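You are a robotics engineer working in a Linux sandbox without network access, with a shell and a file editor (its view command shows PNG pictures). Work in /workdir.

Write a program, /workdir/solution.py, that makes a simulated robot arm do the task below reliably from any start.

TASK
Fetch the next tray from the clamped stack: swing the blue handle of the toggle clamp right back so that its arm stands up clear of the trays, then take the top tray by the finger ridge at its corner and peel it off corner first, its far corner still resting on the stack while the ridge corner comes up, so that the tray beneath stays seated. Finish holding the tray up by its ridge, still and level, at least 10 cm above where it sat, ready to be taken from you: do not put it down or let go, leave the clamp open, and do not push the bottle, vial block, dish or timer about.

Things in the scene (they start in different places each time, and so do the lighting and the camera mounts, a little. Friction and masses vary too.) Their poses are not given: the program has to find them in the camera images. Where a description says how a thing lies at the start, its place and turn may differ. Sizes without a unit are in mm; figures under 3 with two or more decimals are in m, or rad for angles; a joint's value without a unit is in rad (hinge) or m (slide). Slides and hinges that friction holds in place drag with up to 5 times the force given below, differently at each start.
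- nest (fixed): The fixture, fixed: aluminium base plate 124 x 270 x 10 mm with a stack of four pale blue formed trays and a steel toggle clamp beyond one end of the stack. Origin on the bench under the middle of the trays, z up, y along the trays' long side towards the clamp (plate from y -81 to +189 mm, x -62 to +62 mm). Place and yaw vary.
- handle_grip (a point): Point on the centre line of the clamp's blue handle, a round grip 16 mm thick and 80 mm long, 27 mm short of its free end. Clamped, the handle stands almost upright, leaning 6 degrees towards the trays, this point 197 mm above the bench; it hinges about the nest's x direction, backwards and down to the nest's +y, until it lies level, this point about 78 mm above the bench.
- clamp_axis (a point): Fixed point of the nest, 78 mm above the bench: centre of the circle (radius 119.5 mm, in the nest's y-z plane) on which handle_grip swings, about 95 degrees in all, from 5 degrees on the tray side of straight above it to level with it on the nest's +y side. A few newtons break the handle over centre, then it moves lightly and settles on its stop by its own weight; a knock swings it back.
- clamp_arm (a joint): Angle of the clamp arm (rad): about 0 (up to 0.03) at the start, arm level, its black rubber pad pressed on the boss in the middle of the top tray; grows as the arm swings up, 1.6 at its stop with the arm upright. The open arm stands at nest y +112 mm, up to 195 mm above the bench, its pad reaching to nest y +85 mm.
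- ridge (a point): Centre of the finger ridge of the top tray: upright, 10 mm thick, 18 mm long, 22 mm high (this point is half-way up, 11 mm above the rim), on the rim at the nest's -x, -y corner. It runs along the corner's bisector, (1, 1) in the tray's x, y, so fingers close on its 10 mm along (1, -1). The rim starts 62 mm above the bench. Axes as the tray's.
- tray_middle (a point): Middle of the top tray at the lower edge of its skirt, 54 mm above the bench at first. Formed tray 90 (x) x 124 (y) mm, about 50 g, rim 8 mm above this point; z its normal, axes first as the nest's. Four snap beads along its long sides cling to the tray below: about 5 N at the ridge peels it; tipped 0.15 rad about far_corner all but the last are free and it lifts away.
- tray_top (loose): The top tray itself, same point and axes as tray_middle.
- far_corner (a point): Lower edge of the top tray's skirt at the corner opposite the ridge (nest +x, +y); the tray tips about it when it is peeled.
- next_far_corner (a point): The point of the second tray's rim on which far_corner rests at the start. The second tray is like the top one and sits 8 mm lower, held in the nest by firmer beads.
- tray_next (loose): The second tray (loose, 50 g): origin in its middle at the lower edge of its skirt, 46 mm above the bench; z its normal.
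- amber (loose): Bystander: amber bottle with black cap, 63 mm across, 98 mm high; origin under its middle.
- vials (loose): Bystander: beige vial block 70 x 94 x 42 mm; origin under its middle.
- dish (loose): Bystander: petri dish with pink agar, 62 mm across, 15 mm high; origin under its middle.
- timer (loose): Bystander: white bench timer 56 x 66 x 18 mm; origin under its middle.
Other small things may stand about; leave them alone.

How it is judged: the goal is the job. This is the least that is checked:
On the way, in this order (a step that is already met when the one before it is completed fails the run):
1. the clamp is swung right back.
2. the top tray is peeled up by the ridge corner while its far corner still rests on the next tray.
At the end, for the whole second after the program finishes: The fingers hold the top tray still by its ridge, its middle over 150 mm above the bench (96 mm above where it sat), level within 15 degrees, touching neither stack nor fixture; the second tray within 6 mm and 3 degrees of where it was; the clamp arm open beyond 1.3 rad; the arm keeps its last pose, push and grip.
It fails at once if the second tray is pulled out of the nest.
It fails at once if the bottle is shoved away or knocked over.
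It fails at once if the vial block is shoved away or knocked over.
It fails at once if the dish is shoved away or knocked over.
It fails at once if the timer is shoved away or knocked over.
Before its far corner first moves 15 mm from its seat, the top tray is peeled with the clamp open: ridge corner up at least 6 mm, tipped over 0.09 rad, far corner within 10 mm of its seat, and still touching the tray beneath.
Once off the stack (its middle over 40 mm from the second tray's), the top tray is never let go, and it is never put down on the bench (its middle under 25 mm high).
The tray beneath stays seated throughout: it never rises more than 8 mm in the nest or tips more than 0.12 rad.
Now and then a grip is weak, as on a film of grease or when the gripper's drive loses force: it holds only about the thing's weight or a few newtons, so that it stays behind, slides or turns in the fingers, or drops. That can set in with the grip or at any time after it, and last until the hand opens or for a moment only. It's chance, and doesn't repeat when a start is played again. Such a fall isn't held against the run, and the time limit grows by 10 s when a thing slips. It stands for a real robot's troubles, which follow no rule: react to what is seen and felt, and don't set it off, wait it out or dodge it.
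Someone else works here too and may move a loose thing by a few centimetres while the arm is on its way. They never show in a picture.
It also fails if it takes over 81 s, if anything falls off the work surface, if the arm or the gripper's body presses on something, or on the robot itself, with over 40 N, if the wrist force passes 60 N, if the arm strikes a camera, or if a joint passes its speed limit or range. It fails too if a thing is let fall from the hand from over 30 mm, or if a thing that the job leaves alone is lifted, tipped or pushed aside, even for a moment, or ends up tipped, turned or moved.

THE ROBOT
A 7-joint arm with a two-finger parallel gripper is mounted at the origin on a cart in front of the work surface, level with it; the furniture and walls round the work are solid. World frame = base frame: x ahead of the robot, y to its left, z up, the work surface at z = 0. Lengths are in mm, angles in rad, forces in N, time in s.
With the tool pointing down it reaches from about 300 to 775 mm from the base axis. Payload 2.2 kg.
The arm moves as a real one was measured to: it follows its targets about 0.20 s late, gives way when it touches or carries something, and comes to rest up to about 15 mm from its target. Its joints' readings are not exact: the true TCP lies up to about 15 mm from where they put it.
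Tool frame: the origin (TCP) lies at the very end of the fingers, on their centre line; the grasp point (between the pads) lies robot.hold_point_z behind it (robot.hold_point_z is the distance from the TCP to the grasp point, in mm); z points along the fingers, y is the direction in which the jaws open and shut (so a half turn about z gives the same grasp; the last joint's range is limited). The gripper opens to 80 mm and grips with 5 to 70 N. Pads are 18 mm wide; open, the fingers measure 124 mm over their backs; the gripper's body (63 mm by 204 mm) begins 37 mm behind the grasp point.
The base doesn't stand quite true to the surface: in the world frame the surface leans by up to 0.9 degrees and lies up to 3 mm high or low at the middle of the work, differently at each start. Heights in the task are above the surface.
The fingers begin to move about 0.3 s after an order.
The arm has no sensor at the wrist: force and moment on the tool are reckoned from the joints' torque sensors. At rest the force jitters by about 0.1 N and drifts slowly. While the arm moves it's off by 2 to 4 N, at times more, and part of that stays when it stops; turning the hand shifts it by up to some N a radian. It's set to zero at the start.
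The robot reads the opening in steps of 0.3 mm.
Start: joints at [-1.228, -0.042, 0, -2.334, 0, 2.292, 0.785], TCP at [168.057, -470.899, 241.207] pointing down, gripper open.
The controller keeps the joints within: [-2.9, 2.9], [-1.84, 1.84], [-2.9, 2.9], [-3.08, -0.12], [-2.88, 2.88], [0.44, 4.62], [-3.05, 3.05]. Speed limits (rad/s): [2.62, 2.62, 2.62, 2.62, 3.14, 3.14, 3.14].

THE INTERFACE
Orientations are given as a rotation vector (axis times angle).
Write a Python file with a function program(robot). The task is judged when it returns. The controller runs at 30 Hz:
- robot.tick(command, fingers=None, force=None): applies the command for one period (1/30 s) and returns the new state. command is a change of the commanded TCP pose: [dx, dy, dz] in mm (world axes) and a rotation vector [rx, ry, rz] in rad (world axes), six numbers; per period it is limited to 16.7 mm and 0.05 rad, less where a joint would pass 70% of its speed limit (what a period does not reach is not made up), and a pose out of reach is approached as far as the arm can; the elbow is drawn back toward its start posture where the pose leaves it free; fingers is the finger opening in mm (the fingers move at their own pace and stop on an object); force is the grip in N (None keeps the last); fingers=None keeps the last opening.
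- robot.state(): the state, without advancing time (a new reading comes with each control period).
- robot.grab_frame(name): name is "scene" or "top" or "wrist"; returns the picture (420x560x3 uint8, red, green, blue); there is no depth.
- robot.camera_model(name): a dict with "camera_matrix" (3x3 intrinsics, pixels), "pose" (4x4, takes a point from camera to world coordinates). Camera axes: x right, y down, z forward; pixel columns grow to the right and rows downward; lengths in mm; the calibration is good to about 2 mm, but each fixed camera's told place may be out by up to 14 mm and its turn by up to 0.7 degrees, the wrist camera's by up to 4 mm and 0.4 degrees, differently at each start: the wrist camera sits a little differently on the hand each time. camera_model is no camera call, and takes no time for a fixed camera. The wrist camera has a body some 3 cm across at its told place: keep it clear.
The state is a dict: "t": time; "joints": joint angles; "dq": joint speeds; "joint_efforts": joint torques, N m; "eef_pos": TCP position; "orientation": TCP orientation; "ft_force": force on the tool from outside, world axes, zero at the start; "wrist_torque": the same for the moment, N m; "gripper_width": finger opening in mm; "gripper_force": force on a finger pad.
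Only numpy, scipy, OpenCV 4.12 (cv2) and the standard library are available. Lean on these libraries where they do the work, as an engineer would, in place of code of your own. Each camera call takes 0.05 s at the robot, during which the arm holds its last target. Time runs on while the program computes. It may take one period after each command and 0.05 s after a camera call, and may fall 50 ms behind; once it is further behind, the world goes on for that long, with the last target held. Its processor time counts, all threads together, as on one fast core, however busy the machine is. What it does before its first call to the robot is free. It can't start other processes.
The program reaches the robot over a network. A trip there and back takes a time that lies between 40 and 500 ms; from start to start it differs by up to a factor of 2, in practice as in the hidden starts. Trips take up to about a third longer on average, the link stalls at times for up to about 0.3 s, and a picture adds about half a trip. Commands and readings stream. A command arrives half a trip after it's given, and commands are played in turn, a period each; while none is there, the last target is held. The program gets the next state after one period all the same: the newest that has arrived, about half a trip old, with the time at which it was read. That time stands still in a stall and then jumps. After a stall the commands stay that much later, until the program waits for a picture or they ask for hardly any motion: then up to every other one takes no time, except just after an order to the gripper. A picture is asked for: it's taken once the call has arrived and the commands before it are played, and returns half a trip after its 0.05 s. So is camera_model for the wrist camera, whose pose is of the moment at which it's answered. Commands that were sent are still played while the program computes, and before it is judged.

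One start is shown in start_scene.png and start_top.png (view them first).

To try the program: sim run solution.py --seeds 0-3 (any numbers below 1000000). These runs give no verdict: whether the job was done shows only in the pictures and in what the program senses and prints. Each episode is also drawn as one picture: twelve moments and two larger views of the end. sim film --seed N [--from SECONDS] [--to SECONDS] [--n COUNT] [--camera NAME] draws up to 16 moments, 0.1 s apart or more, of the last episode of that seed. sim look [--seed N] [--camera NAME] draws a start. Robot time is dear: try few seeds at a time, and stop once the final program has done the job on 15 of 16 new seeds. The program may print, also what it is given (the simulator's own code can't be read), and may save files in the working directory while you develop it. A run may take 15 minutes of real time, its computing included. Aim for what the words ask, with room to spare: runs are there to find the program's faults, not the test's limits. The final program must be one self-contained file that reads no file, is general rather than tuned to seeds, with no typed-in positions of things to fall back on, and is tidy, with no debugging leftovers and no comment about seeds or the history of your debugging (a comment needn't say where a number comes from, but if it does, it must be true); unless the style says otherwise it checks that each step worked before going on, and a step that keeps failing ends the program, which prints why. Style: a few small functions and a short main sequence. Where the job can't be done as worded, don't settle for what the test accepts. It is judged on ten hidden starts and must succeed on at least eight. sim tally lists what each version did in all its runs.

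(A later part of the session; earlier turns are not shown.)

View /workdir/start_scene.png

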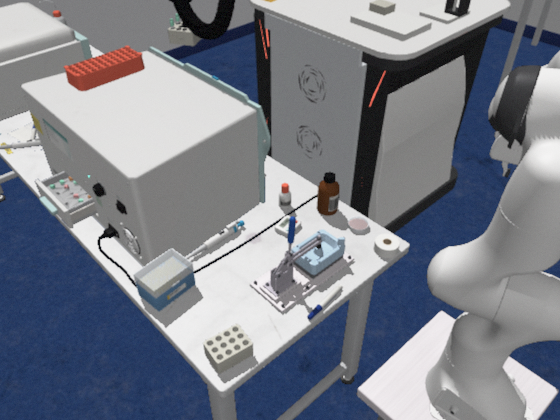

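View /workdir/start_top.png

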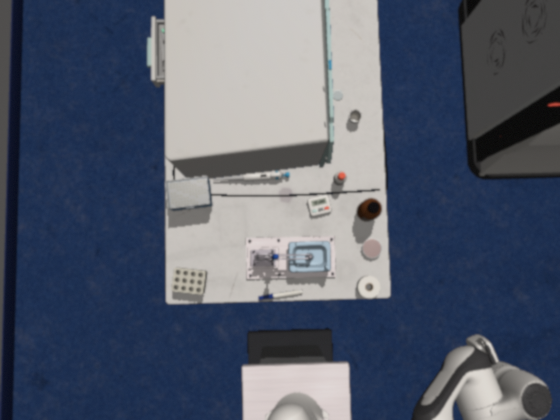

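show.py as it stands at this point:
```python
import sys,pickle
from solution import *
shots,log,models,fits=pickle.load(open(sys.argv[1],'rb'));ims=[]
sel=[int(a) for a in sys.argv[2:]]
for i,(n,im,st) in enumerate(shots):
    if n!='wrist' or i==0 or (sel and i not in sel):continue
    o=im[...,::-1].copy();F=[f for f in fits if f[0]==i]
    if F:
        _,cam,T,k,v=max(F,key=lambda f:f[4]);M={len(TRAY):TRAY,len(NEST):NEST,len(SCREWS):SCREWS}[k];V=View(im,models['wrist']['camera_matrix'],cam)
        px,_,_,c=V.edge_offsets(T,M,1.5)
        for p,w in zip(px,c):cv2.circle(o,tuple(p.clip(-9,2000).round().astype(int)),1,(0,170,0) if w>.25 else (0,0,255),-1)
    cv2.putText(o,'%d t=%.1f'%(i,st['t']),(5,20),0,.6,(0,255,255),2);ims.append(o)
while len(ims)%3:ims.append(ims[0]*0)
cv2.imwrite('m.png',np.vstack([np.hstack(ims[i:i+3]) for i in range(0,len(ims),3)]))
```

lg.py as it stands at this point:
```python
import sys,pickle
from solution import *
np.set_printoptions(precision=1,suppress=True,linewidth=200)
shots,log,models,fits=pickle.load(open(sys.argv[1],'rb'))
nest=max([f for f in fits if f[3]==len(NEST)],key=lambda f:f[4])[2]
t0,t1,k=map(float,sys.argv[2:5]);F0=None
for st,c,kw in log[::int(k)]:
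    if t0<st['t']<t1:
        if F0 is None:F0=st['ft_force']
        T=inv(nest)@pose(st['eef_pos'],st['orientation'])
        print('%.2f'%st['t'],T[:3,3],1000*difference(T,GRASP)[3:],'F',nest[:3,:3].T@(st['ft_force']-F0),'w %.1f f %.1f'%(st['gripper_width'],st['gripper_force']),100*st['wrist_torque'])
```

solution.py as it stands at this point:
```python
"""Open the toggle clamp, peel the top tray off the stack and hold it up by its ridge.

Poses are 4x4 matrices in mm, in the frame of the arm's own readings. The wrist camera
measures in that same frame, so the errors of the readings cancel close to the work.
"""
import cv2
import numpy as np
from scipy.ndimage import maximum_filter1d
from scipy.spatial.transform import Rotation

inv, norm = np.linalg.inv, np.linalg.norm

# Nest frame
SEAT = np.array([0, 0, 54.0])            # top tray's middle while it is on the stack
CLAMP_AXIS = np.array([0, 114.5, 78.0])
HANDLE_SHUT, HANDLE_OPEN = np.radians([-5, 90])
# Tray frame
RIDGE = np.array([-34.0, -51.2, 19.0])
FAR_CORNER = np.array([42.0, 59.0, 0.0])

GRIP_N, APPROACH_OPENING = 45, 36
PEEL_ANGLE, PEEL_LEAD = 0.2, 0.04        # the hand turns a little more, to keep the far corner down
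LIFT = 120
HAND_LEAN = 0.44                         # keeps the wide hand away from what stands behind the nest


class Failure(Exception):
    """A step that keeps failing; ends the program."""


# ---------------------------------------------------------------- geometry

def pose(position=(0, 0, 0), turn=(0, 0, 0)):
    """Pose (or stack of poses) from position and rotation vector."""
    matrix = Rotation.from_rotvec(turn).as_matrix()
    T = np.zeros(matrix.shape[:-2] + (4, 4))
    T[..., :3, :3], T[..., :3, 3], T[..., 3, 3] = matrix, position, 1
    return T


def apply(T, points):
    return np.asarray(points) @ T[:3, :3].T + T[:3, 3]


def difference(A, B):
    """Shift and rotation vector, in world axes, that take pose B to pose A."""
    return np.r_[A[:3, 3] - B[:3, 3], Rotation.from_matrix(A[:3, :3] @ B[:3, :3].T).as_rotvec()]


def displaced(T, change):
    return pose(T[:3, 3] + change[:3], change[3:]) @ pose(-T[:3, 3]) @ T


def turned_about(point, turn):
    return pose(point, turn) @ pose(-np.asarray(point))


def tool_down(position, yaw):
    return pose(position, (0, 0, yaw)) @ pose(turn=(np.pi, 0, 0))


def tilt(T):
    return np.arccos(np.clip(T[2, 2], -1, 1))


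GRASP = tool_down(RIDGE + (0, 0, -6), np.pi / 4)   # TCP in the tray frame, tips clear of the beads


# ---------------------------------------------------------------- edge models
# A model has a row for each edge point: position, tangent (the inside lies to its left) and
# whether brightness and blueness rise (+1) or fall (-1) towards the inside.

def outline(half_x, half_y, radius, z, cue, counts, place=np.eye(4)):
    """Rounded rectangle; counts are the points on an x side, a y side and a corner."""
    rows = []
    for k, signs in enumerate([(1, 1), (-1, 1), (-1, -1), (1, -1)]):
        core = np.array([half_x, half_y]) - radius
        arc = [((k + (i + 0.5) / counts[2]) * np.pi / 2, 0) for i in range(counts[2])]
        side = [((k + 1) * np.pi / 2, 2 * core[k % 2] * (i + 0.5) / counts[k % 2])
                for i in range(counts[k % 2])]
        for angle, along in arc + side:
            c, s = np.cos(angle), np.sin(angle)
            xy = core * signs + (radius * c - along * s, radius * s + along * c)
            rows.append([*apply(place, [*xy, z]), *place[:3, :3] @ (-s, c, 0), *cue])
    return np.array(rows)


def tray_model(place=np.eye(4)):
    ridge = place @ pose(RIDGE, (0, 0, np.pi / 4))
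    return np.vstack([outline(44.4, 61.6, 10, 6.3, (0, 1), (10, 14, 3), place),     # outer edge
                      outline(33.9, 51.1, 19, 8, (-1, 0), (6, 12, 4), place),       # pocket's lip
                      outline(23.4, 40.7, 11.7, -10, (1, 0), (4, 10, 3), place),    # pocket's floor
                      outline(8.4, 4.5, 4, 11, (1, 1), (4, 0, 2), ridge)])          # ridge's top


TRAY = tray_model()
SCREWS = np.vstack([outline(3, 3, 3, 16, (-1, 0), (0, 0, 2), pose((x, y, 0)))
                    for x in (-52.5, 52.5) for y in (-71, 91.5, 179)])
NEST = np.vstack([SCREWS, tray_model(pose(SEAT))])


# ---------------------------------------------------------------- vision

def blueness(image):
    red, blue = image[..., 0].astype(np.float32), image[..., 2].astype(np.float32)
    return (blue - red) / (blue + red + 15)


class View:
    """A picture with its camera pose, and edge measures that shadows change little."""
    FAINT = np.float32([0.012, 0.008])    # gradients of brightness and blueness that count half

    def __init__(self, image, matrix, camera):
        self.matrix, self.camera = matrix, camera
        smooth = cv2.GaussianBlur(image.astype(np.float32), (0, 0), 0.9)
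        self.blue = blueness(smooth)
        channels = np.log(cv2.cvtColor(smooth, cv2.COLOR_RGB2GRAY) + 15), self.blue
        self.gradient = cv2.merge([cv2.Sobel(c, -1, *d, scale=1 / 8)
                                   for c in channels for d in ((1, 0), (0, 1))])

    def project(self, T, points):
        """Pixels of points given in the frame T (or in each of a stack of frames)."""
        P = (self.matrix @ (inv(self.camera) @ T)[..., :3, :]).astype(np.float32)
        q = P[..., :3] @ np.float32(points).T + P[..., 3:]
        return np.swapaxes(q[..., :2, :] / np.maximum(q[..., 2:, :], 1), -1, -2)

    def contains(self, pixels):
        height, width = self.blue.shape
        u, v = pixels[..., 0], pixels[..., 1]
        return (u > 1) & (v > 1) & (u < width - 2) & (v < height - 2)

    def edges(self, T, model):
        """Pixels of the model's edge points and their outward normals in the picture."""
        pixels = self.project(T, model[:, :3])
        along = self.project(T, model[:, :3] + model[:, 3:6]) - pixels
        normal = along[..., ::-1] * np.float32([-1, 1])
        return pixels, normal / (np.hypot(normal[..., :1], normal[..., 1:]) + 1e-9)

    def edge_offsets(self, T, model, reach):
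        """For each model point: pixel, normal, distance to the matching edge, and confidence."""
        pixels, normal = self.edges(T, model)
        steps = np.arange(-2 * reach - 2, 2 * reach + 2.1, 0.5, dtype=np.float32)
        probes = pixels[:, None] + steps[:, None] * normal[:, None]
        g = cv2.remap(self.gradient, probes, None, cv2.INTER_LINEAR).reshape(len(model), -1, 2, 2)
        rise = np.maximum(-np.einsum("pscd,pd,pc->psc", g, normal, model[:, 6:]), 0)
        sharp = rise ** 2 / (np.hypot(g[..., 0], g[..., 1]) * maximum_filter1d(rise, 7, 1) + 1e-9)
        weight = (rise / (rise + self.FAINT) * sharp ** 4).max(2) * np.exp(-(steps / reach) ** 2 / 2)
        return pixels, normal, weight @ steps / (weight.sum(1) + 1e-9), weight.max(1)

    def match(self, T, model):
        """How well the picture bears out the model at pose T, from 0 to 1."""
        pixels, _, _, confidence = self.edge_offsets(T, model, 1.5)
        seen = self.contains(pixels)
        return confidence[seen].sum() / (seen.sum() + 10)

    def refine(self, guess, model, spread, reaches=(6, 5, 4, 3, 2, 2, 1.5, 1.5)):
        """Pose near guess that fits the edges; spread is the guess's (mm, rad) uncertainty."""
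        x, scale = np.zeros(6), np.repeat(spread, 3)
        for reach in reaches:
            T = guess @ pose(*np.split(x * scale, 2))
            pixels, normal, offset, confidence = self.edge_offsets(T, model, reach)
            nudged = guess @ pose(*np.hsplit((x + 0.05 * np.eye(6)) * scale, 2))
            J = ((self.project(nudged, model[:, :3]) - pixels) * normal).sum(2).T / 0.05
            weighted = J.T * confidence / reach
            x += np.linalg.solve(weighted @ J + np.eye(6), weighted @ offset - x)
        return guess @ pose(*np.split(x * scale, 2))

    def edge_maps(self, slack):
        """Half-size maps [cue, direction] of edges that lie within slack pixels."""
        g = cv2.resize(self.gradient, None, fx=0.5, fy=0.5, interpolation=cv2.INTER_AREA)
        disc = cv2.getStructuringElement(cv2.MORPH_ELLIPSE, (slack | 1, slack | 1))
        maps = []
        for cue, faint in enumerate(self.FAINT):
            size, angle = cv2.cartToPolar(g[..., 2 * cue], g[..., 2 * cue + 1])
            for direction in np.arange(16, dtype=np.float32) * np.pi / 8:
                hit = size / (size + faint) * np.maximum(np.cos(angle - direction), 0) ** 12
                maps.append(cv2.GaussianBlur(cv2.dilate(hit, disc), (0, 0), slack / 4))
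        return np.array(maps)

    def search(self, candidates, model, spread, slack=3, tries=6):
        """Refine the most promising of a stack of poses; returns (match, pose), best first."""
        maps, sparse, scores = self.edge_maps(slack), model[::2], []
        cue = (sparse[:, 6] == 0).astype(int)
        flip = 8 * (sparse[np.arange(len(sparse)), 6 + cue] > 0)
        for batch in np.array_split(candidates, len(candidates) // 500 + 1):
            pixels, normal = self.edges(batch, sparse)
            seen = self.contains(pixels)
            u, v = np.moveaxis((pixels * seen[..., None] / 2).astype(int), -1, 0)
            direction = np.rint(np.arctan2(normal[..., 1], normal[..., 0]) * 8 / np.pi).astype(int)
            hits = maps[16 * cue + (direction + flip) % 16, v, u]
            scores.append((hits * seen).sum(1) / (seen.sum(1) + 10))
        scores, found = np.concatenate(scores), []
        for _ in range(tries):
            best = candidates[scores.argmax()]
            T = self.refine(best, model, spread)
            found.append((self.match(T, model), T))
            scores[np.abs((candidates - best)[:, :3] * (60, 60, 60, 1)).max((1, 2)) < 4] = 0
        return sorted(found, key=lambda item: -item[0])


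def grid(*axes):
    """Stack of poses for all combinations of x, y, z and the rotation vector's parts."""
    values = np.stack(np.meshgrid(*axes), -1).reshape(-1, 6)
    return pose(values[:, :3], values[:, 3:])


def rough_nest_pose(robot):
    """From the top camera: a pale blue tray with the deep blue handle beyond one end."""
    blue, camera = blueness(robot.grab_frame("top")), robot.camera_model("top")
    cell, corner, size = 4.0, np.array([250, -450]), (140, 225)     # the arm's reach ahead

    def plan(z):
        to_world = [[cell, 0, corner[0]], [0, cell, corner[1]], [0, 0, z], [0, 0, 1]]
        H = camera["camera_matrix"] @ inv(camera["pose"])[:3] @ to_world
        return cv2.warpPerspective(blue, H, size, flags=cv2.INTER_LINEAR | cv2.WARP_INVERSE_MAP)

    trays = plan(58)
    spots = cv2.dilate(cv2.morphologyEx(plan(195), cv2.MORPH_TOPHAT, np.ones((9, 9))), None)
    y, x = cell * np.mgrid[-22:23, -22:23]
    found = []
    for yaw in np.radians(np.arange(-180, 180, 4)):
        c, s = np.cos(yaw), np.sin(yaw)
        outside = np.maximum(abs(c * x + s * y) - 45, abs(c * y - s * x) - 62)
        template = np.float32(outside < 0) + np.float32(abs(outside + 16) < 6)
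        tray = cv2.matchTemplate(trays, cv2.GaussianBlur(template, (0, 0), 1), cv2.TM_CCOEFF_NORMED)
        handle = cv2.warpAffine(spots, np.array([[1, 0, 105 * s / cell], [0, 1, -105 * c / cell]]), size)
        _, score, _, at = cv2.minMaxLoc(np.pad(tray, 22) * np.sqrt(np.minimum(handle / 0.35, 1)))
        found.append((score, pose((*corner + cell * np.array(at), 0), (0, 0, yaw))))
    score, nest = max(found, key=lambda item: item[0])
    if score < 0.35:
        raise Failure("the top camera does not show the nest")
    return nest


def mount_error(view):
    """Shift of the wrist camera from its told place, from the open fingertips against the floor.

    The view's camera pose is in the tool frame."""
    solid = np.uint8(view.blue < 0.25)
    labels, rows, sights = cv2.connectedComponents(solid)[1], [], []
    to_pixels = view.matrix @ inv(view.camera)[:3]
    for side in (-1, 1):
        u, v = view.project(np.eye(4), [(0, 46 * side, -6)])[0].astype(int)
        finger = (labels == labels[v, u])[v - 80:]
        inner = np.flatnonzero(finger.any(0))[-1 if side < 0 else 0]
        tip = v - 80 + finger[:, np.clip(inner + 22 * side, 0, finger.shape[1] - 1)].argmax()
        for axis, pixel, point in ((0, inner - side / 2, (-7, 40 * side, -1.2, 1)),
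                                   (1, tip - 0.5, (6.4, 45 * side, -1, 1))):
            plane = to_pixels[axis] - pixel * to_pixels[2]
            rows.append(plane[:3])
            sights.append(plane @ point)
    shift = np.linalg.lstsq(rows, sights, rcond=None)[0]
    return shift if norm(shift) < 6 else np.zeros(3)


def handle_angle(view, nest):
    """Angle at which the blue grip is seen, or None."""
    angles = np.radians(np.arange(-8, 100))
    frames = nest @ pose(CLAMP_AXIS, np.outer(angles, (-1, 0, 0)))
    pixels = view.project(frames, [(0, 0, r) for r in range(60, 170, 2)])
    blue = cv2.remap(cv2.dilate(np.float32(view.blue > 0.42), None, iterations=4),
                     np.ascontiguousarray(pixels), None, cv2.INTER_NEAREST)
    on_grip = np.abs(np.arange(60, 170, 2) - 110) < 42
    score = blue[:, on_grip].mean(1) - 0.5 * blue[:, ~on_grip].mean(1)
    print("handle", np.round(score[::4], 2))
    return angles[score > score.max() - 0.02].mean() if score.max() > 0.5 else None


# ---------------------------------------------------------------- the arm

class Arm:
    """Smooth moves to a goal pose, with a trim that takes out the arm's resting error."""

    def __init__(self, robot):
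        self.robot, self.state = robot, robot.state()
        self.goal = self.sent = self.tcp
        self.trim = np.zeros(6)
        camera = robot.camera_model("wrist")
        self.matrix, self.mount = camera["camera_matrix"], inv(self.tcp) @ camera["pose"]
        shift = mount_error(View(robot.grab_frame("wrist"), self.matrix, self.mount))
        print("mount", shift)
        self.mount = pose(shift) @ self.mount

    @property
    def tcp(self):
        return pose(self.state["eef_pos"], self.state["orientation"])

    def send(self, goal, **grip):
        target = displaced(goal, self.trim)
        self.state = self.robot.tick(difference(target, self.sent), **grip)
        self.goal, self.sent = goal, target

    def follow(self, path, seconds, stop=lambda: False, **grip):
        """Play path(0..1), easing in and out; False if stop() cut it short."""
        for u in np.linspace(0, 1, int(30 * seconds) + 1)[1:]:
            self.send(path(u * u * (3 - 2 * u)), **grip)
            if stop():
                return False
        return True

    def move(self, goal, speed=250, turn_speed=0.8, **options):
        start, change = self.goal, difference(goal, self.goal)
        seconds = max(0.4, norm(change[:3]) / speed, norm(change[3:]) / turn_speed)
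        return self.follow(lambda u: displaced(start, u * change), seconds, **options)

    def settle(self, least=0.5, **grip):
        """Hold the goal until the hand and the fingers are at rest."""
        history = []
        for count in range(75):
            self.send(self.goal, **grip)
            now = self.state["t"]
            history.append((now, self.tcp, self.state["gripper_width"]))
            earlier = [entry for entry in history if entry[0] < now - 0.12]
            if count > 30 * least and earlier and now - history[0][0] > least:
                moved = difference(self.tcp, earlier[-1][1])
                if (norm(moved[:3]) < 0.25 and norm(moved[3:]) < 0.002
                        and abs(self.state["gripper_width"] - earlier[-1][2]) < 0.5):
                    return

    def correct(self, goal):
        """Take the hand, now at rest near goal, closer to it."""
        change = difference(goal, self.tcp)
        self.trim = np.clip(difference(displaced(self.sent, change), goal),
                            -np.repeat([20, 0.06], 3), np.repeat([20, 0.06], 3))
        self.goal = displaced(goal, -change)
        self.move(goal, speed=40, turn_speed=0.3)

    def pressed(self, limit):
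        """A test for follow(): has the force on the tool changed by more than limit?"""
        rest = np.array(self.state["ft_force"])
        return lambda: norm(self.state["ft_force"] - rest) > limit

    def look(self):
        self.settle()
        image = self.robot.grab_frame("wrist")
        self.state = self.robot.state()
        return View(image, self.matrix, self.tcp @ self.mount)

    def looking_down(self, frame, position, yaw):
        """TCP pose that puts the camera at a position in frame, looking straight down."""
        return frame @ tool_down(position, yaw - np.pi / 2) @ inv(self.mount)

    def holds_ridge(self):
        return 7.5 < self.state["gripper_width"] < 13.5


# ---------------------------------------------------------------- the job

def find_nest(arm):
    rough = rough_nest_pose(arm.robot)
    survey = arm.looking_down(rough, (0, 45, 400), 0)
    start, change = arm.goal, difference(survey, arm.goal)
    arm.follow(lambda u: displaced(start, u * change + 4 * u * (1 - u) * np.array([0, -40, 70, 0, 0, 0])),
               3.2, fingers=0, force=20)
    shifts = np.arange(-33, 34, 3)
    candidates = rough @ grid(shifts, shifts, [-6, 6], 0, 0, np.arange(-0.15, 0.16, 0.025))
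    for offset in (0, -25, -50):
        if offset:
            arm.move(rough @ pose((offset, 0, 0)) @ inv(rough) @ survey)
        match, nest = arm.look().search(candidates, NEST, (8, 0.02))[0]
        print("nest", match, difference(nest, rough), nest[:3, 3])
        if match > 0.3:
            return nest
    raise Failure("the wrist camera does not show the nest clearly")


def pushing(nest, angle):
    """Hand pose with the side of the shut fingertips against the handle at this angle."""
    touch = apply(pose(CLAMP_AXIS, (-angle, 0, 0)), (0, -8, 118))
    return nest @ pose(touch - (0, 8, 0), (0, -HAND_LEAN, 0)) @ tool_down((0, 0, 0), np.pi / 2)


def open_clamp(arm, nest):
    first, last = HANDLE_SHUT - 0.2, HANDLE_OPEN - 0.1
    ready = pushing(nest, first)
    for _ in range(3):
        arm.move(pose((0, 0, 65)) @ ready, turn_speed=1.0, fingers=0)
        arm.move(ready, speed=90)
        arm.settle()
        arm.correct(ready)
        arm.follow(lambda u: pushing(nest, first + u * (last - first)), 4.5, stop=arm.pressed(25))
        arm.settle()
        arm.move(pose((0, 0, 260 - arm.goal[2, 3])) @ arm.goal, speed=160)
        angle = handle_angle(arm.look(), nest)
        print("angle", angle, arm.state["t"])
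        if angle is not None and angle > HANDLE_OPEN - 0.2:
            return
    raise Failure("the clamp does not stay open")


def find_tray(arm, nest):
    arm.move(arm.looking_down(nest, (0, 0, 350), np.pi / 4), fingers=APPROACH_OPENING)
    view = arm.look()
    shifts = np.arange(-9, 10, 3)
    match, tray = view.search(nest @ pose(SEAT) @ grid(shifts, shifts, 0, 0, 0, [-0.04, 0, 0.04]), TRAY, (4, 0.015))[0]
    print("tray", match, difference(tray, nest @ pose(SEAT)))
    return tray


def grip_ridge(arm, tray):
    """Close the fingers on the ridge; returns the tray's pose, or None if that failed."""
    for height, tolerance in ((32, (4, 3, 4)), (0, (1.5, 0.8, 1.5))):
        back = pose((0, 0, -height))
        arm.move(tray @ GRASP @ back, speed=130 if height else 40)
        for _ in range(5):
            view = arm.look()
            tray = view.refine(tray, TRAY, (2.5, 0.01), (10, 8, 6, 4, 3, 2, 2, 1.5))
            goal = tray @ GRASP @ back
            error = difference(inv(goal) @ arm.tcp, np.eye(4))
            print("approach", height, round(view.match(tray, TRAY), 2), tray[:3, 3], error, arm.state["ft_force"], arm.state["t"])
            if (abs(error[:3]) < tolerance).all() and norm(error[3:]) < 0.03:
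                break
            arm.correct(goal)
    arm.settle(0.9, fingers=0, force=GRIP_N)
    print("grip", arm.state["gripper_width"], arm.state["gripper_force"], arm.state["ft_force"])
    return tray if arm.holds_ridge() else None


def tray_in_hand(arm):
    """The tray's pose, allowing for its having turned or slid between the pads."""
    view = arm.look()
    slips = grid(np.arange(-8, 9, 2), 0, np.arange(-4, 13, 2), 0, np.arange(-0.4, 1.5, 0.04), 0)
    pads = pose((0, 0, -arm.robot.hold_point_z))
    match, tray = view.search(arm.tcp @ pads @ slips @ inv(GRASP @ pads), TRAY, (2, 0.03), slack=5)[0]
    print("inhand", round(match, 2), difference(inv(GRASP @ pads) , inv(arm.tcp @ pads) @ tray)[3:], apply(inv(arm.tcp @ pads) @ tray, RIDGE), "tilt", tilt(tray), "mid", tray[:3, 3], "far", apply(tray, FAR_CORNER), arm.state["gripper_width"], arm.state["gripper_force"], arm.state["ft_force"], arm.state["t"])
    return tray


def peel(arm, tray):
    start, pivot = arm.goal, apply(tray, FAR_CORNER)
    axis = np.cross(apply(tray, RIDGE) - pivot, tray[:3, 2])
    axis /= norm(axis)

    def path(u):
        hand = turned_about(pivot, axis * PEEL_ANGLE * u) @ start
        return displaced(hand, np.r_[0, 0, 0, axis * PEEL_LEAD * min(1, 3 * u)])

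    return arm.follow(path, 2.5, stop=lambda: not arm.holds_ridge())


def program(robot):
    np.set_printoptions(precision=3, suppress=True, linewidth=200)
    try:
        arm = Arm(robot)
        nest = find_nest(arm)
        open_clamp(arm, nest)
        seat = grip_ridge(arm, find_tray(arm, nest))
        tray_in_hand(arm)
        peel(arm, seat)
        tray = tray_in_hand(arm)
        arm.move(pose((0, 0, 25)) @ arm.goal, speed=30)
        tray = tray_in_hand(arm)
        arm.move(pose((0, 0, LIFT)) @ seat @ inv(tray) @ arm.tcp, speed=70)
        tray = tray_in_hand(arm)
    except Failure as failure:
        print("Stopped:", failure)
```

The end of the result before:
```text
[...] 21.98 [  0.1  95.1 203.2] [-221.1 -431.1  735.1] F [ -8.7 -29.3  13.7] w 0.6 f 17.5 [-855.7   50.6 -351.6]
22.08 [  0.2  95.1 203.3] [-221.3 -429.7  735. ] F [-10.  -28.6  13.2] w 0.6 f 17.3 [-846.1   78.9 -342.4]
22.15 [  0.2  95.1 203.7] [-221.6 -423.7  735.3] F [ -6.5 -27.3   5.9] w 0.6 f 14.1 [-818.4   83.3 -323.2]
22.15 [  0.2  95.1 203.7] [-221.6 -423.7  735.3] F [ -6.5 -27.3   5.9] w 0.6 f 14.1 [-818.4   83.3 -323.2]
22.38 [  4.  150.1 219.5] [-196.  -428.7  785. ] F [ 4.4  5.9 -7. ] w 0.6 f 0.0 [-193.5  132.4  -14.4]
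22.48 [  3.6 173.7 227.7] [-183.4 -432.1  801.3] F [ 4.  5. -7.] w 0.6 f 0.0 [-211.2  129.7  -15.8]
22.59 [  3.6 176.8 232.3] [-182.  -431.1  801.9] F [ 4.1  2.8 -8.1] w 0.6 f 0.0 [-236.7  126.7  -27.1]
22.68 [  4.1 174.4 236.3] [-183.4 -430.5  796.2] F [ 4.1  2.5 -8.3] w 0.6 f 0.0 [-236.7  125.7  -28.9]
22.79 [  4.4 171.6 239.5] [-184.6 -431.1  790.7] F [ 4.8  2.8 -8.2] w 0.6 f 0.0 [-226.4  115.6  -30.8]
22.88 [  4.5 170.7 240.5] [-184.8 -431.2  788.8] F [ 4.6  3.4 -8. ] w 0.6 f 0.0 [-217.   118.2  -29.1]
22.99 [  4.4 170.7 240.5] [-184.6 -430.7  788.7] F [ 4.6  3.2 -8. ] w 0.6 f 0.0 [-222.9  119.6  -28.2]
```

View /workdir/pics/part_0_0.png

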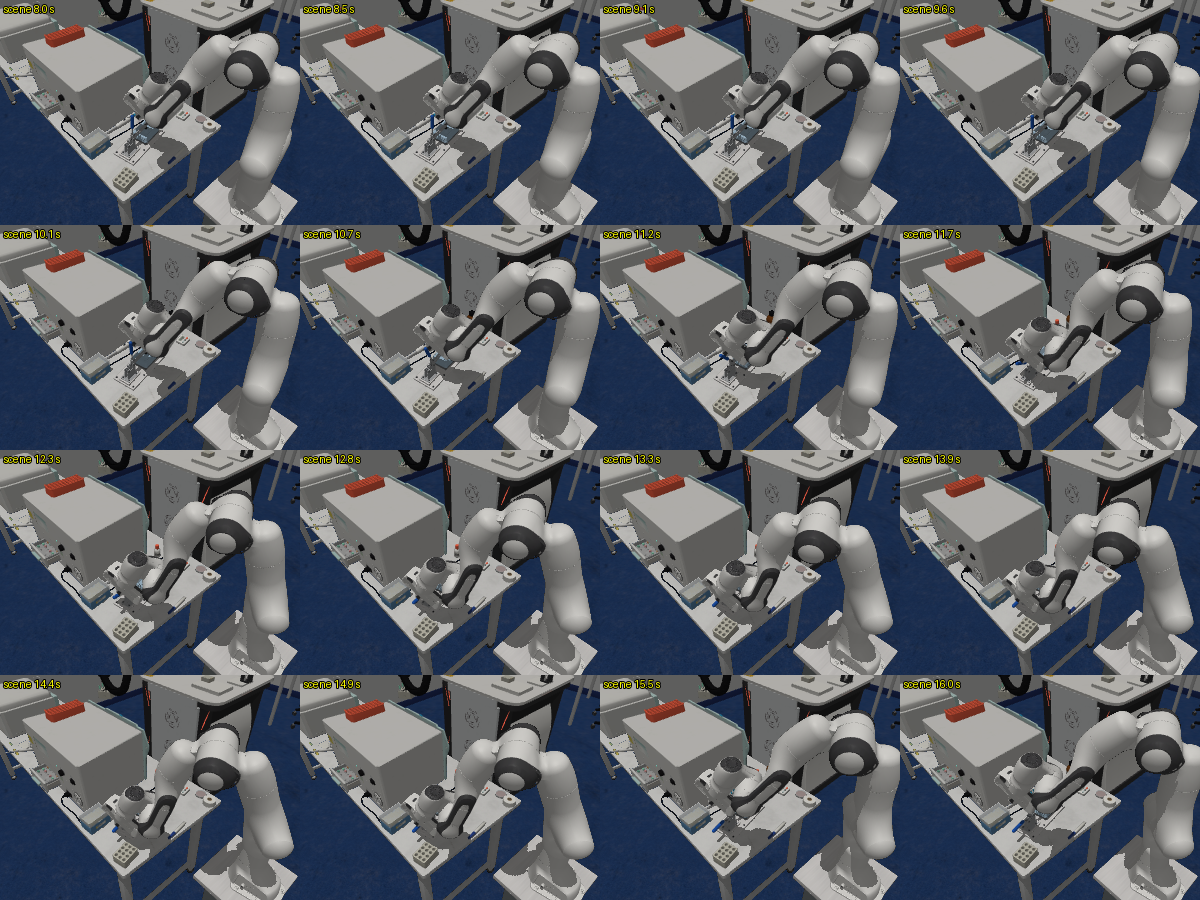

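```bash
cd /workdir; python3 - <<'E'
s=open('solution.py').read()
a=s.index('def handle_angle');b=s.index('# ---------------------------------------------------------------- the arm')
s=s[:a]+'''def handle_angle(view, nest):
    """Angle at which the blue grip is seen from beside the plane of its swing, or None."""
    angles = np.radians(np.arange(-15, 110))
    frames = nest @ pose(CLAMP_AXIS, np.outer(angles, (-1, 0, 0)))
    pixels = np.ascontiguousarray(view.project(frames, [(0, 0, r) for r in range(80, 140, 2)]))
    share = cv2.remap(np.float32(view.blue > 0.35), pixels, None, cv2.INTER_NEAREST).mean(1)
    print("handle", np.round(share[::4], 2))
    return np.median(angles[share > 0.75]) if share.max() > 0.75 else None


'''+s[b:]
a=s.index('def open_clamp');b=s.index('def find_tray')
s=s[:a]+'''def open_clamp(arm, nest):
    angle = HANDLE_SHUT
    for _ in range(3):
        first = angle - 0.2
        ready = pushing(nest, first)
        arm.move(pose((0, 0, 255 - ready[2, 3])) @ ready, turn_speed=1.0, fingers=0)
        arm.move(ready, speed=90)
        arm.settle()
        arm.correct(ready)
        arm.follow(lambda u: pushing(nest, first + u * (HANDLE_OPEN - first)), 4.5, arm.pressed(15))
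        arm.settle(0.3)
        arm.move(pose((0, 0, 45) - 15 * nest[:3, 0]) @ arm.goal, speed=100)
        arm.move(nest @ pose((-110, 190, 290), (0, -HAND_LEAN, 0)) @ tool_down((0, 0, 0), np.pi / 2), speed=170)
        angle = handle_angle(arm.look(), nest)
        print("angle", angle, arm.state["t"])
        if angle is None:
            raise Failure("the clamp's handle cannot be seen")
        if angle > HANDLE_OPEN - 0.2:
            return
    raise Failure("the clamp does not stay open")


'''+s[b:]
open('solution.py','w').write(s)
E
cat solution.py rec.py > dev.py; sim run dev.py --seeds 0 | tee out.txt; python3 show.py $(grep -o 'd/r_.*pkl' out.txt)
```

View /workdir/m.png

```text
seed 0: ran (40.87 s, 1.04 s of it while the program computed)
  peaks (forces smoothed over 0.04 s; joint_speed as a share of its limit): {'wrist_N': 6.04, 'joint_speed': 0.48}
  printed:
    mount [ 1.536 -1.802  0.58 ]
    nest 0.7492602076740091 [ 0.294  1.01   6.631  0.012 -0.015  0.006] [566.294  63.01    6.631]
    handle [0.1  0.   0.   0.   0.   0.   0.   0.   0.   0.   0.   0.   0.   0.   0.07 0.2  0.3  0.03 0.   0.   0.   0.   0.   0.2  0.53 1.   1.   1.   0.77 0.   0.   0.  ]
    angle 1.5707963267948966 17.2417
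    tray 0.7857052650331805 [-1.234 -3.084 -1.961 -0.004  0.003 -0.002]
    approach 32 0.59 [565.878  60.345  60.628] [-1.732 -1.706  4.251 -0.005  0.007 -0.024] [-7.778 -8.026 -0.113] 22.9
    approach 32 0.59 [565.828  60.393  60.994] [ 0.809  2.216  2.183 -0.011  0.01   0.001] [-7.889 -9.257 -0.743] 24.375
    approach 0 0.53 [565.72   60.384  61.015] [-1.129 -1.58  -4.85  -0.001  0.004  0.   ] [-7.452 -9.237  0.685] 26.1417
    approach 0 0.51 [565.71   60.351  61.076] [-0.394 -0.719 -1.523 -0.001  0.    -0.   ] [-7.615 -9.549  0.121] 27.7583
    approach 0 0.5 [565.7    60.376  61.159] [-0.081  0.044 -0.093 -0.001 -0.001 -0.001] [-7.399 -9.402  0.053] 29.3917
    grip 9.622 44.974560141563416 [-7.655 -9.216  0.435]
    inhand 0.49 [-0.005 -0.003  0.001] [0.032 0.244 2.998] tilt 0.006288278924570797 mid [565.959  60.277  61.246] far [594.434 126.865  61.617] 9.622 44.97530221939087 [-7.818 -9.229  0.932] 31.4917
    inhand 0.4 [-0.016 -0.045  0.003] [0.318 0.032 3.184] tilt 0.17097286102290044 mid [568.312  63.019  73.64 ] far [596.312 128.664  61.321] 9.622 44.97045814990997 [-10.753  -9.906   4.911] 35.2
    inhand 0.41 [-0.016 -0.047 -0.   ] [0.015 0.099 3.622] tilt 0.17458810996547808 mid [572.533  61.729  92.382] far [600.949 127.151  79.83 ] 9.622 44.96274411678314 [-8.491 -8.787  0.116] 37.125
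    inhand 0.47 [-0.015 -0.054 -0.001] [-0.109  0.018  3.8  ] tilt 0.03468048480555097 mid [578.471  58.15  172.781] far [608.197 124.189 172.254] 9.622 44.962525963783264 [-6.68  -8.719 -1.237] 39.3417
    d/r_2190543.pkl
seed 0 drawn, picture: /workdir/pics/film_20_0.png
1 run
```

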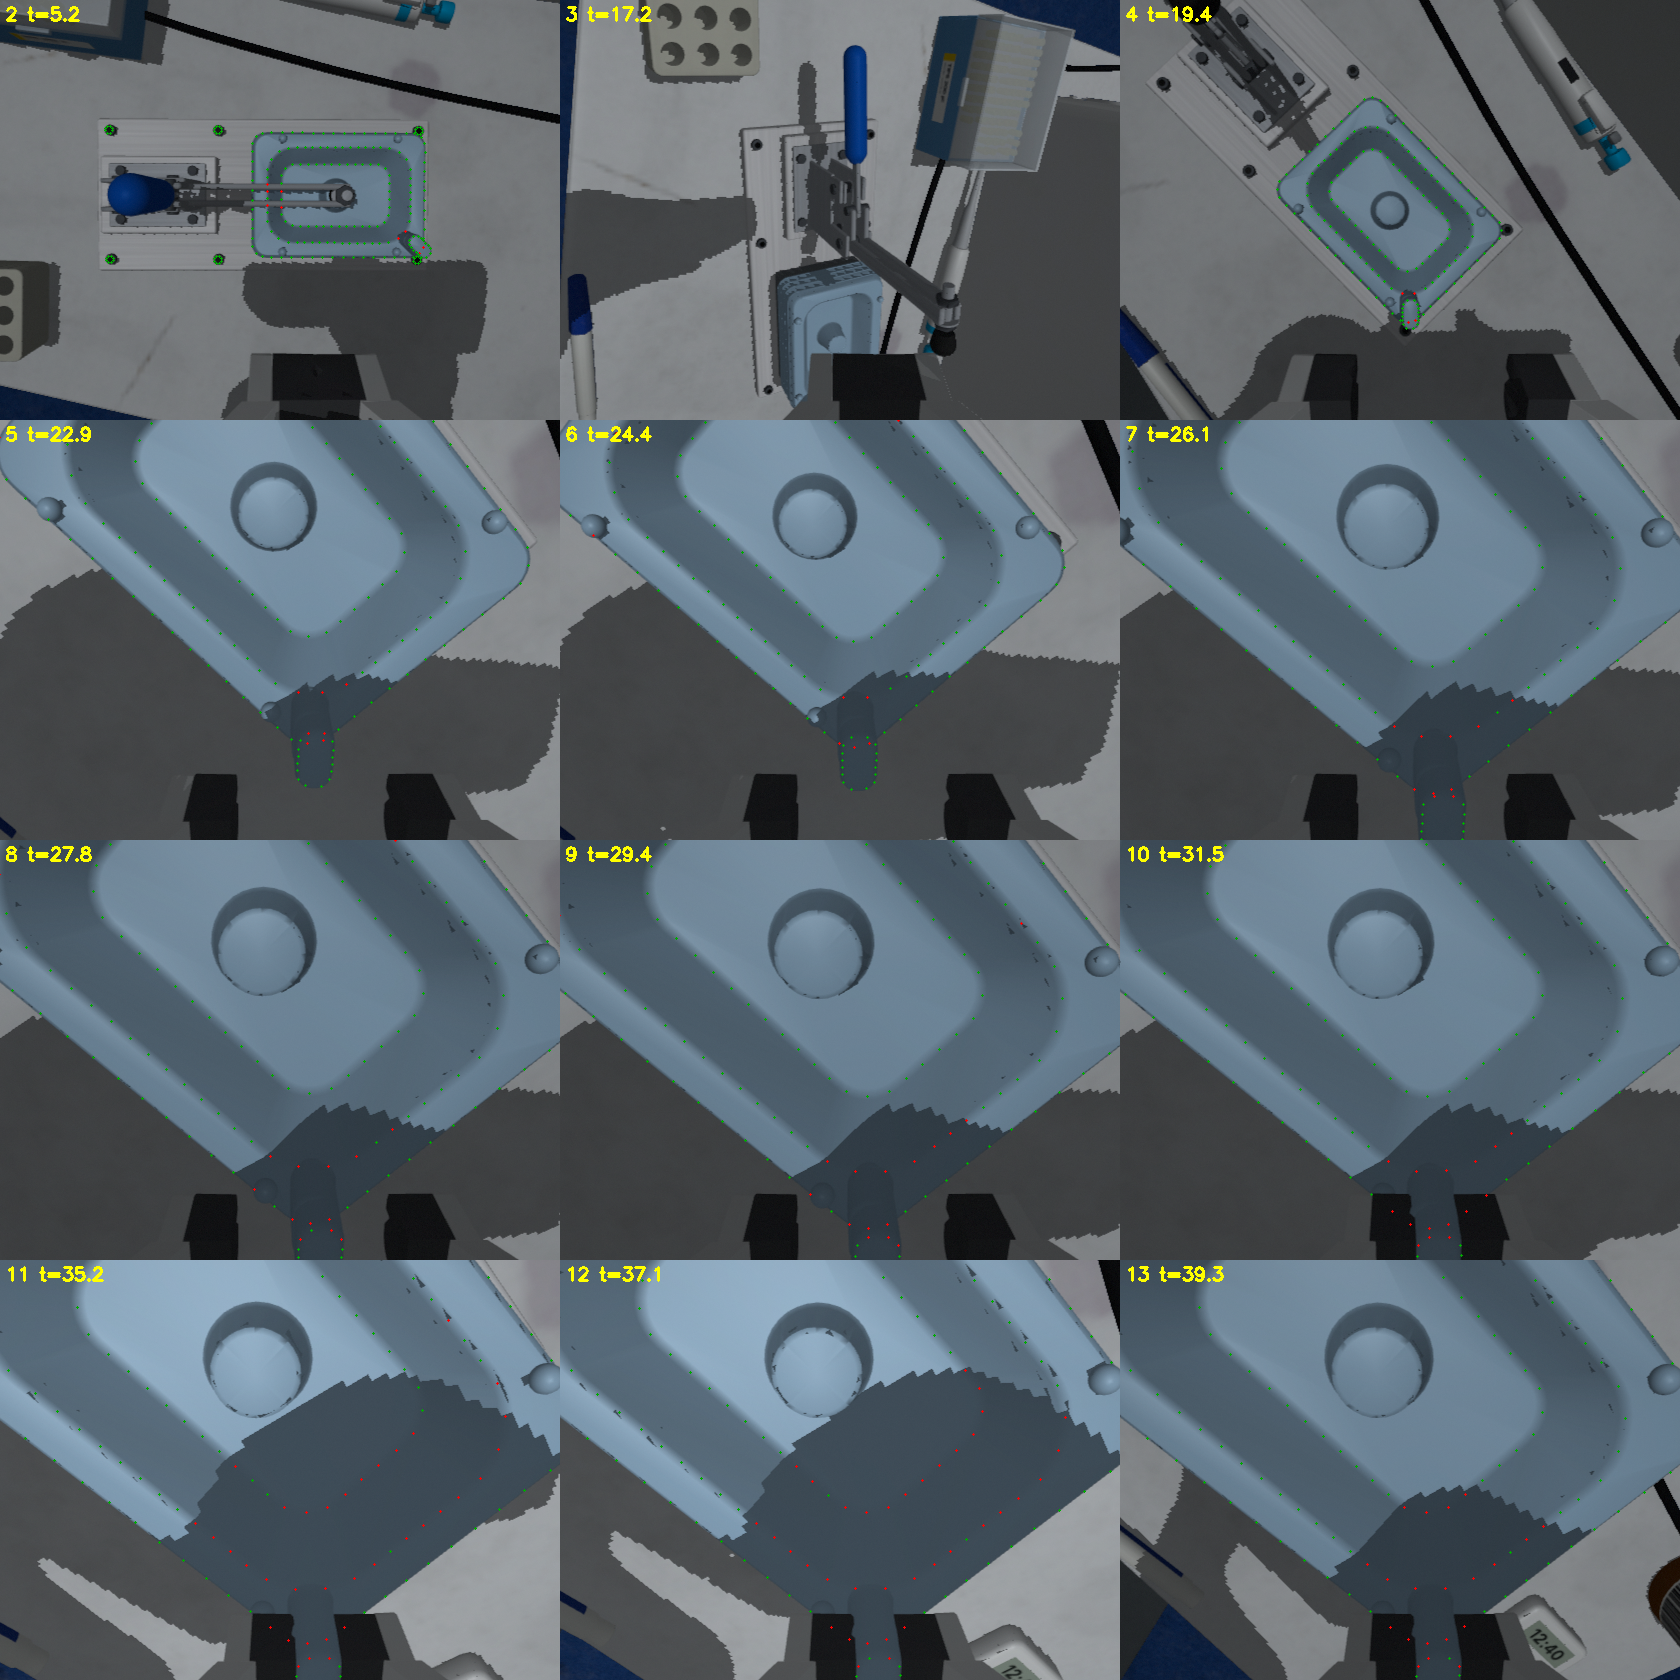

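```bash
cd /workdir; python3 lg.py d/r_2190543.pkl 29.4 39.5 4
```

View /workdir/pics/film_20_0.png

```text
29.47 [-34.3 -53.   68.6] [-11.6  10.   -2.7] F [0. 0. 0.] w 35.9 f 0.0 [-158.7  127.6   59. ]
29.59 [-34.3 -53.   68.5] [-11.6  10.   -2.7] F [-0.1  0.  -0. ] w 35.9 f 0.0 [-159.6  129.6   59.9]
29.73 [-34.3 -53.   68.6] [-11.6  10.   -2.6] F [ 0. -0.  0.] w 35.9 f 0.0 [-158.4  127.2   58.1]
29.87 [-34.3 -52.9  68.5] [-11.6  10.   -2.6] F [-0.   0.1 -0. ] w 35.9 f 0.0 [-157.4  129.2   58.9]
29.98 [-34.3 -52.9  68.5] [-11.7  10.1  -2.6] F [0.1 0.1 0. ] w 27.5 f 0.0 [-157.3  128.5   57.9]
30.13 [-34.3 -53.   68.5] [-11.7  10.1  -2.6] F [ 0.  0. -0.] w 12.7 f 0.0 [-157.7  127.5   59.4]
30.15 [-34.3 -53.   68.5] [-11.7  10.1  -2.6] F [-0.  0.  0.] w 11.0 f 0.0 [-157.5  129.2   59. ]
30.39 [-34.1 -53.   68.6] [-12.1   9.6  -2. ] F [-0.3  0.2  0.3] w 9.6 f 45.0 [-159.4  128.    60.3]
30.53 [-34.1 -53.   68.6] [-12.1   9.6  -2.1] F [-0.3  0.2  0.4] w 9.6 f 45.0 [-161.4  128.8   59.6]
30.67 [-34.1 -53.   68.6] [-12.1   9.7  -2.1] F [-0.3  0.2  0.5] w 9.6 f 45.0 [-159.8  130.3   60.2]
30.79 [-34.1 -53.   68.6] [-12.1   9.7  -2.1] F [-0.4  0.3  0.5] w 9.6 f 45.0 [-158.9  131.4   60.8]
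30.93 [-34.1 -53.   68.6] [-12.1   9.7  -2.1] F [-0.4  0.3  0.6] w 9.6 f 45.0 [-157.1  131.9   60.5]
31.05 [-34.1 -53.   68.6] [-12.2   9.7  -2.1] F [-0.5  0.3  0.7] w 9.6 f 45.0 [-159.7  131.1   58.6]
31.82 [-34.1 -53.1  68.6] [-12.1   9.7  -2. ] F [-0.5  0.3  0.9] w 9.6 f 45.0 [-158.7  133.2   60.4]
31.82 [-34.1 -53.1  68.6] [-12.1   9.7  -2. ] F [-0.5  0.3  0.9] w 9.6 f 45.0 [-158.7  133.2   60.4]
32.10 [-34.  -53.1  68.6] [-12.5   9.7  -2. ] F [-0.5  0.3  0.8] w 9.6 f 45.0 [-157.3  133.9   60.3]
32.22 [-34.  -53.1  68.6] [-12.9   9.8  -1.9] F [-0.4  0.4  0.7] w 9.6 f 45.0 [-152.8  132.9   59.3]
32.37 [-33.9 -53.2  68.7] [-16.   10.2  -1.6] F [-0.4  0.8  0.4] w 9.6 f 45.0 [-140.   137.9   60.2]
32.48 [-33.7 -53.5  68.9] [-20.7  10.7  -1.6] F [-0.7  0.9  0.2] w 9.6 f 45.0 [-130.7  145.6   61.5]
32.61 [-33.5 -53.6  69. ] [-27.6  11.6  -1.1] F [-2.2 -0.3  1.3] w 9.6 f 45.0 [-139.7  170.9   66.6]
32.75 [-33.4 -53.7  69.4] [-37.7  16.2  -1. ] F [-2.8 -0.2  3.2] w 9.6 f 45.1 [-112.9  184.4   66.1]
32.89 [-33.1 -53.6  70.5] [-51.7  26.7  -1. ] F [-3.5  0.1  1.9] w 9.6 f 45.0 [-103.3  191.    64.4]
33.02 [-33.1 -53.3  71.5] [-67.9  38.4  -1.7] F [-2.6 -0.7  1.8] w 9.6 f 45.0 [-119.3  166.4   65.3]
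33.17 [-32.6 -53.1  73.2] [-85.6  51.3  -1. ] F [-2.8 -0.3  1.9] w 9.6 f 45.0 [-111.   168.6   59.4]
33.29 [-31.9 -52.9  74.8] [-98.3  60.2  -0.5] F [-3.2 -0.6  3. ] w 9.6 f 45.0 [-117.2  180.4   59.2]
33.43 [-31.2 -52.6  76.7] [-111.8   70.5   -0.5] F [-2.9 -0.4  3.7] w 9.6 f 45.0 [-111.8  172.4   57.6]
33.56 [-30.7 -52.3  78.6] [-123.6   80.     0.1] F [-3.6 -0.3  3.9] w 9.6 f 45.0 [-114.8  183.7   55.5]
33.70 [-30.5 -51.8  81. ] [-136.6   90.7   -0.8] F [-3.4  0.1  3. ] w 9.6 f 45.0 [-111.1  182.3   47.8]
33.83 [-30.5 -51.3  83. ] [-147.6   99.5   -2.2] F [-3.6  0.2  3.9] w 9.6 f 45.0 [-114.8  190.1   40.4]
33.95 [-30.5 -50.7  85. ] [-157.9  107.4   -2.9] F [-4.  -0.3  3.6] w 9.6 f 45.0 [-122.6  195.7   47.1]
34.10 [-30.3 -50.1  86.9] [-169.1  116.1   -2.9] F [-4.  -0.2  4.6] w 9.6 f 45.0 [-133.7  195.1   44.4]
34.23 [-30.1 -49.7  88.3] [-177.3  122.4   -2.5] F [-4.4  0.   4.5] w 9.6 f 45.0 [-126.5  201.3   44. ]
34.35 [-29.8 -49.4  89.7] [-183.9  127.1   -2.1] F [-3.3 -0.3  3.7] w 9.6 f 45.0 [-130.9  184.4   47.1]
34.39 [-29.8 -49.3  90. ] [-185.8  128.7   -2. ] F [-3.4 -0.4  4.5] w 9.6 f 45.0 [-134.4  191.4   40.4]
34.61 [-29.6 -49.   90.9] [-191.8  133.    -2. ] F [-3.6 -0.2  5.1] w 9.6 f 45.0 [-132.7  196.4   43.5]
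34.75 [-29.3 -48.7  91.4] [-192.9  133.1   -1.1] F [-3.4  0.6  5.5] w 9.6 f 45.0 [-121.7  192.9   46.1]
34.89 [-29.1 -48.6  91.7] [-194.   133.    -0.7] F [-3.2  0.3  5.4] w 9.6 f 45.0 [-132.3  189.7   44.5]
35.44 [-29.  -48.6  91.8] [-194.7  133.3   -0.7] F [-3.4  0.2  4.6] w 9.6 f 45.0 [-132.1  191.1   46.4]
35.59 [-29.  -48.6  91.8] [-194.8  133.4   -0.6] F [-3.5 -0.1  4.8] w 9.6 f 45.0 [-137.8  192.    46.8]
35.73 [-29.  -48.6  91.8] [-194.9  133.5   -0.7] F [-3.4  0.2  4.4] w 9.6 f 45.0 [-132.5  191.2   45.9]
35.88 [-29.2 -48.6  92.5] [-195.2  135.3   -0.8] F [-3.3  0.2  2.9] w 9.6 f 45.0 [-133.3  191.9   44. ]
36.01 [-28.9 -48.6  93.8] [-196.1  136.7   -1. ] F [-1.8  0.2  0.7] w 9.6 f 45.0 [-134.4  170.    50.6]
36.13 [-28.6 -48.9  95.3] [-197.6  139.5   -0.8] F [-1.5  0.4 -0.5] w 9.6 f 45.0 [-129.6  166.    55.5]
36.27 [-29.4 -49.3  97.9] [-199.5  145.1   -1. ] F [-2.1  0.2 -1. ] w 9.6 f 45.0 [-143.6  177.2   57.9]
36.40 [-29.7 -49.6 101.9] [-200.7  146.8   -1.9] F [-2.8  0.2 -0.2] w 9.6 f 45.0 [-138.5  184.1   60.5]
36.52 [-28.4 -49.7 106.5] [-201.2  141.5   -3.1] F [-0.7  0.5 -0.3] w 9.6 f 45.0 [-119.8  129.4   41.6]
36.67 [-25.4 -49.9 110.6] [-201.8  132.6   -3.8] F [-1.   0.8  0.3] w 9.6 f 45.0 [-119.6  139.6   42. ]
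36.79 [-25.  -49.9 111. ] [-201.9  131.7   -3.9] F [-1.2  0.9 -0.1] w 9.6 f 45.0 [-117.4  143.7   41.9]
37.39 [-25.  -49.9 111. ] [-201.9  131.7   -3.9] F [-1.1  0.7  0. ] w 9.6 f 45.0 [-121.2  139.7   43.5]
37.52 [-25.  -49.9 111. ] [-201.9  131.7   -3.9] F [-1.   0.7  0.1] w 9.6 f 45.0 [-120.3  139.1   43.8]
37.63 [-25.  -49.9 111. ] [-201.9  131.6   -3.8] F [-1.   0.6 -0.1] w 9.6 f 45.0 [-121.3  138.4   43.2]
37.79 [-23.7 -50.1 114.1] [-202.   126.    -4.7] F [-1.2  0.7 -0.4] w 9.6 f 45.0 [-121.9  141.6   44. ]
37.92 [-20.6 -51.6 122.9] [-196.9  109.7  -12.3] F [-0.7  1.1 -0.8] w 9.6 f 45.0 [-116.6  138.    38.1]
38.03 [-17.6 -53.1 133.7] [-179.5   91.   -17. ] F [-0.6  1.6 -0.7] w 9.6 f 45.0 [-111.8  140.    38.7]
38.17 [-16.  -55.5 149.7] [-148.8   66.   -20.4] F [ 0.  -0.7 -0.9] w 9.6 f 45.0 [-150.7  123.3   47.2]
38.29 [-16.3 -57.1 162.6] [-123.8   47.3  -21.7] F [ 0.8 -0.3 -1.3] w 9.6 f 45.0 [-149.1  109.6   45.9]
38.46 [-17.8 -58.3 176.9] [-97.   26.9 -21.7] F [ 0.5 -0.4 -0.7] w 9.6 f 45.0 [-153.7  120.1   46.9]
38.59 [-19.3 -58.1 182.3] [-88.1  19.7 -20.8] F [ 0.3  0.1 -1.1] w 9.6 f 45.0 [-148.3  123.4   47.1]
38.72 [-20.4 -57.2 182.8] [-85.8  19.6 -19.8] F [ 0.5  0.5 -1.3] w 9.6 f 45.0 [-143.7  119.8   45. ]
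38.85 [-21.2 -56.3 181.9] [-84.7  21.4 -18.5] F [ 0.5  0.1 -1.6] w 9.6 f 45.0 [-151.   118.4   47.7]
38.99 [-21.4 -56.  181.6] [-84.1  22.  -18.1] F [ 0.8  0.3 -1.5] w 9.6 f 45.0 [-145.2  115.5   45.3]
```

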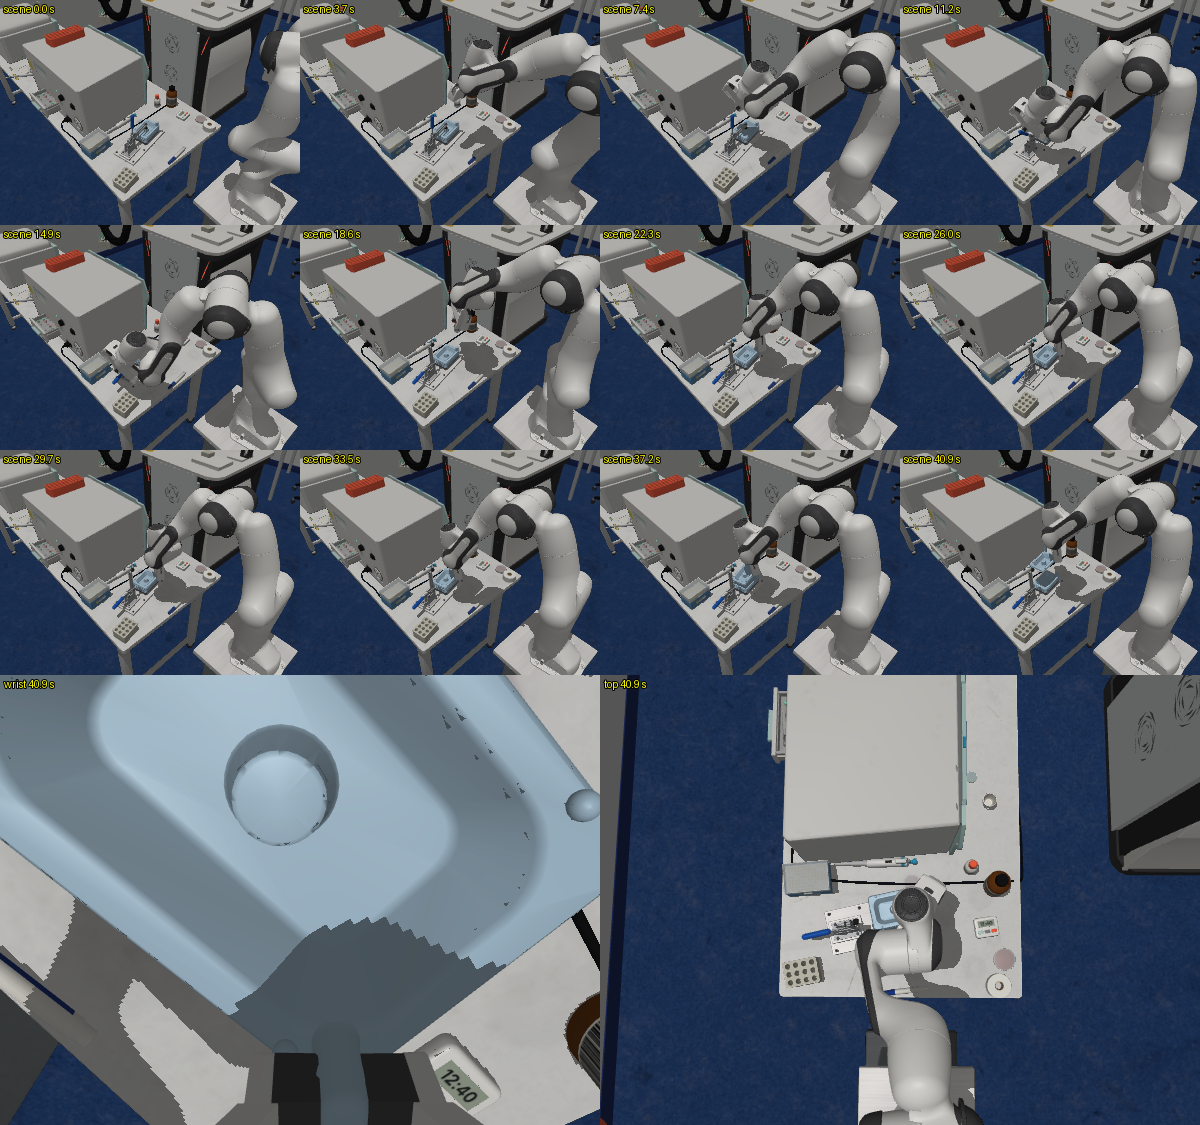

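```bash
cd /workdir; cat > boss.py <<'E'
import pickle
from solution import *
from scipy.optimize import minimize
shots,log,models,fits=pickle.load(open('d/r_2190543.pkl','rb'))
V=[]
for i in (4,5,6,9,11,13):
    F=[f for f in fits if f[0]==i];_,cam,T,k,v=max(F,key=lambda f:f[4]);V.append((View(shots[i][1],models['wrist']['camera_matrix'],cam),T))
for name,cue,rs,zs in (('base',(-1,0),np.arange(9,16,.25),np.arange(-14,-5,1)),('top',(1,0),np.arange(6,12,.25),np.arange(0,16,1))):
    r=sorted([(np.mean([v.edge_offsets(T,outline(r,r,r,z,cue,(0,0,6)),.8)[3].mean() for v,T in V]).round(2),r,z) for r in rs for z in zs])[::-1]
    print(name,np.array(r[:5]))
v=V[4][0];print(v.gradient[250:300,20:100].std((0,1)),v.gradient[180:220,280:360].std((0,1)),v.gradient[20:60,130:200].std((0,1)))
print(shots[11][1][230:280:2,300])
E
python3 boss.py
```

```text
base [[  0.71  13.   -11.  ]
 [  0.7   13.   -12.  ]
 [  0.67  13.25 -13.  ]
 [  0.65  13.25 -12.  ]
 [  0.65  13.   -10.  ]]
top [[0.63 9.25 4.  ]
 [0.63 9.25 3.  ]
 [0.61 9.25 5.  ]
 [0.57 9.25 6.  ]
 [0.57 9.25 2.  ]]
[0.00734898 0.01490073 0.00085145 0.00095994] [0.00132464 0.00134981 0.0008296  0.00077741] [0.00054832 0.00058564 0.00045125 0.00041217]
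[[61 76 87]
 [61 76 88]
 [60 75 87]
 [62 76 87]
 [62 77 88]
 [61 75 87]
 [63 77 89]
 [62 77 88]
 [62 76 86]
 [61 75 85]
 [62 76 87]
 [61 76 87]
 [61 75 86]
 [59 73 85]
 [61 74 85]
 [62 75 85]
 [61 74 85]
 [61 74 85]
 [61 74 85]
 [61 74 85]
 [60 74 84]
 [60 74 85]
 [61 75 87]
 [61 74 85]
 [61 75 86]]
```

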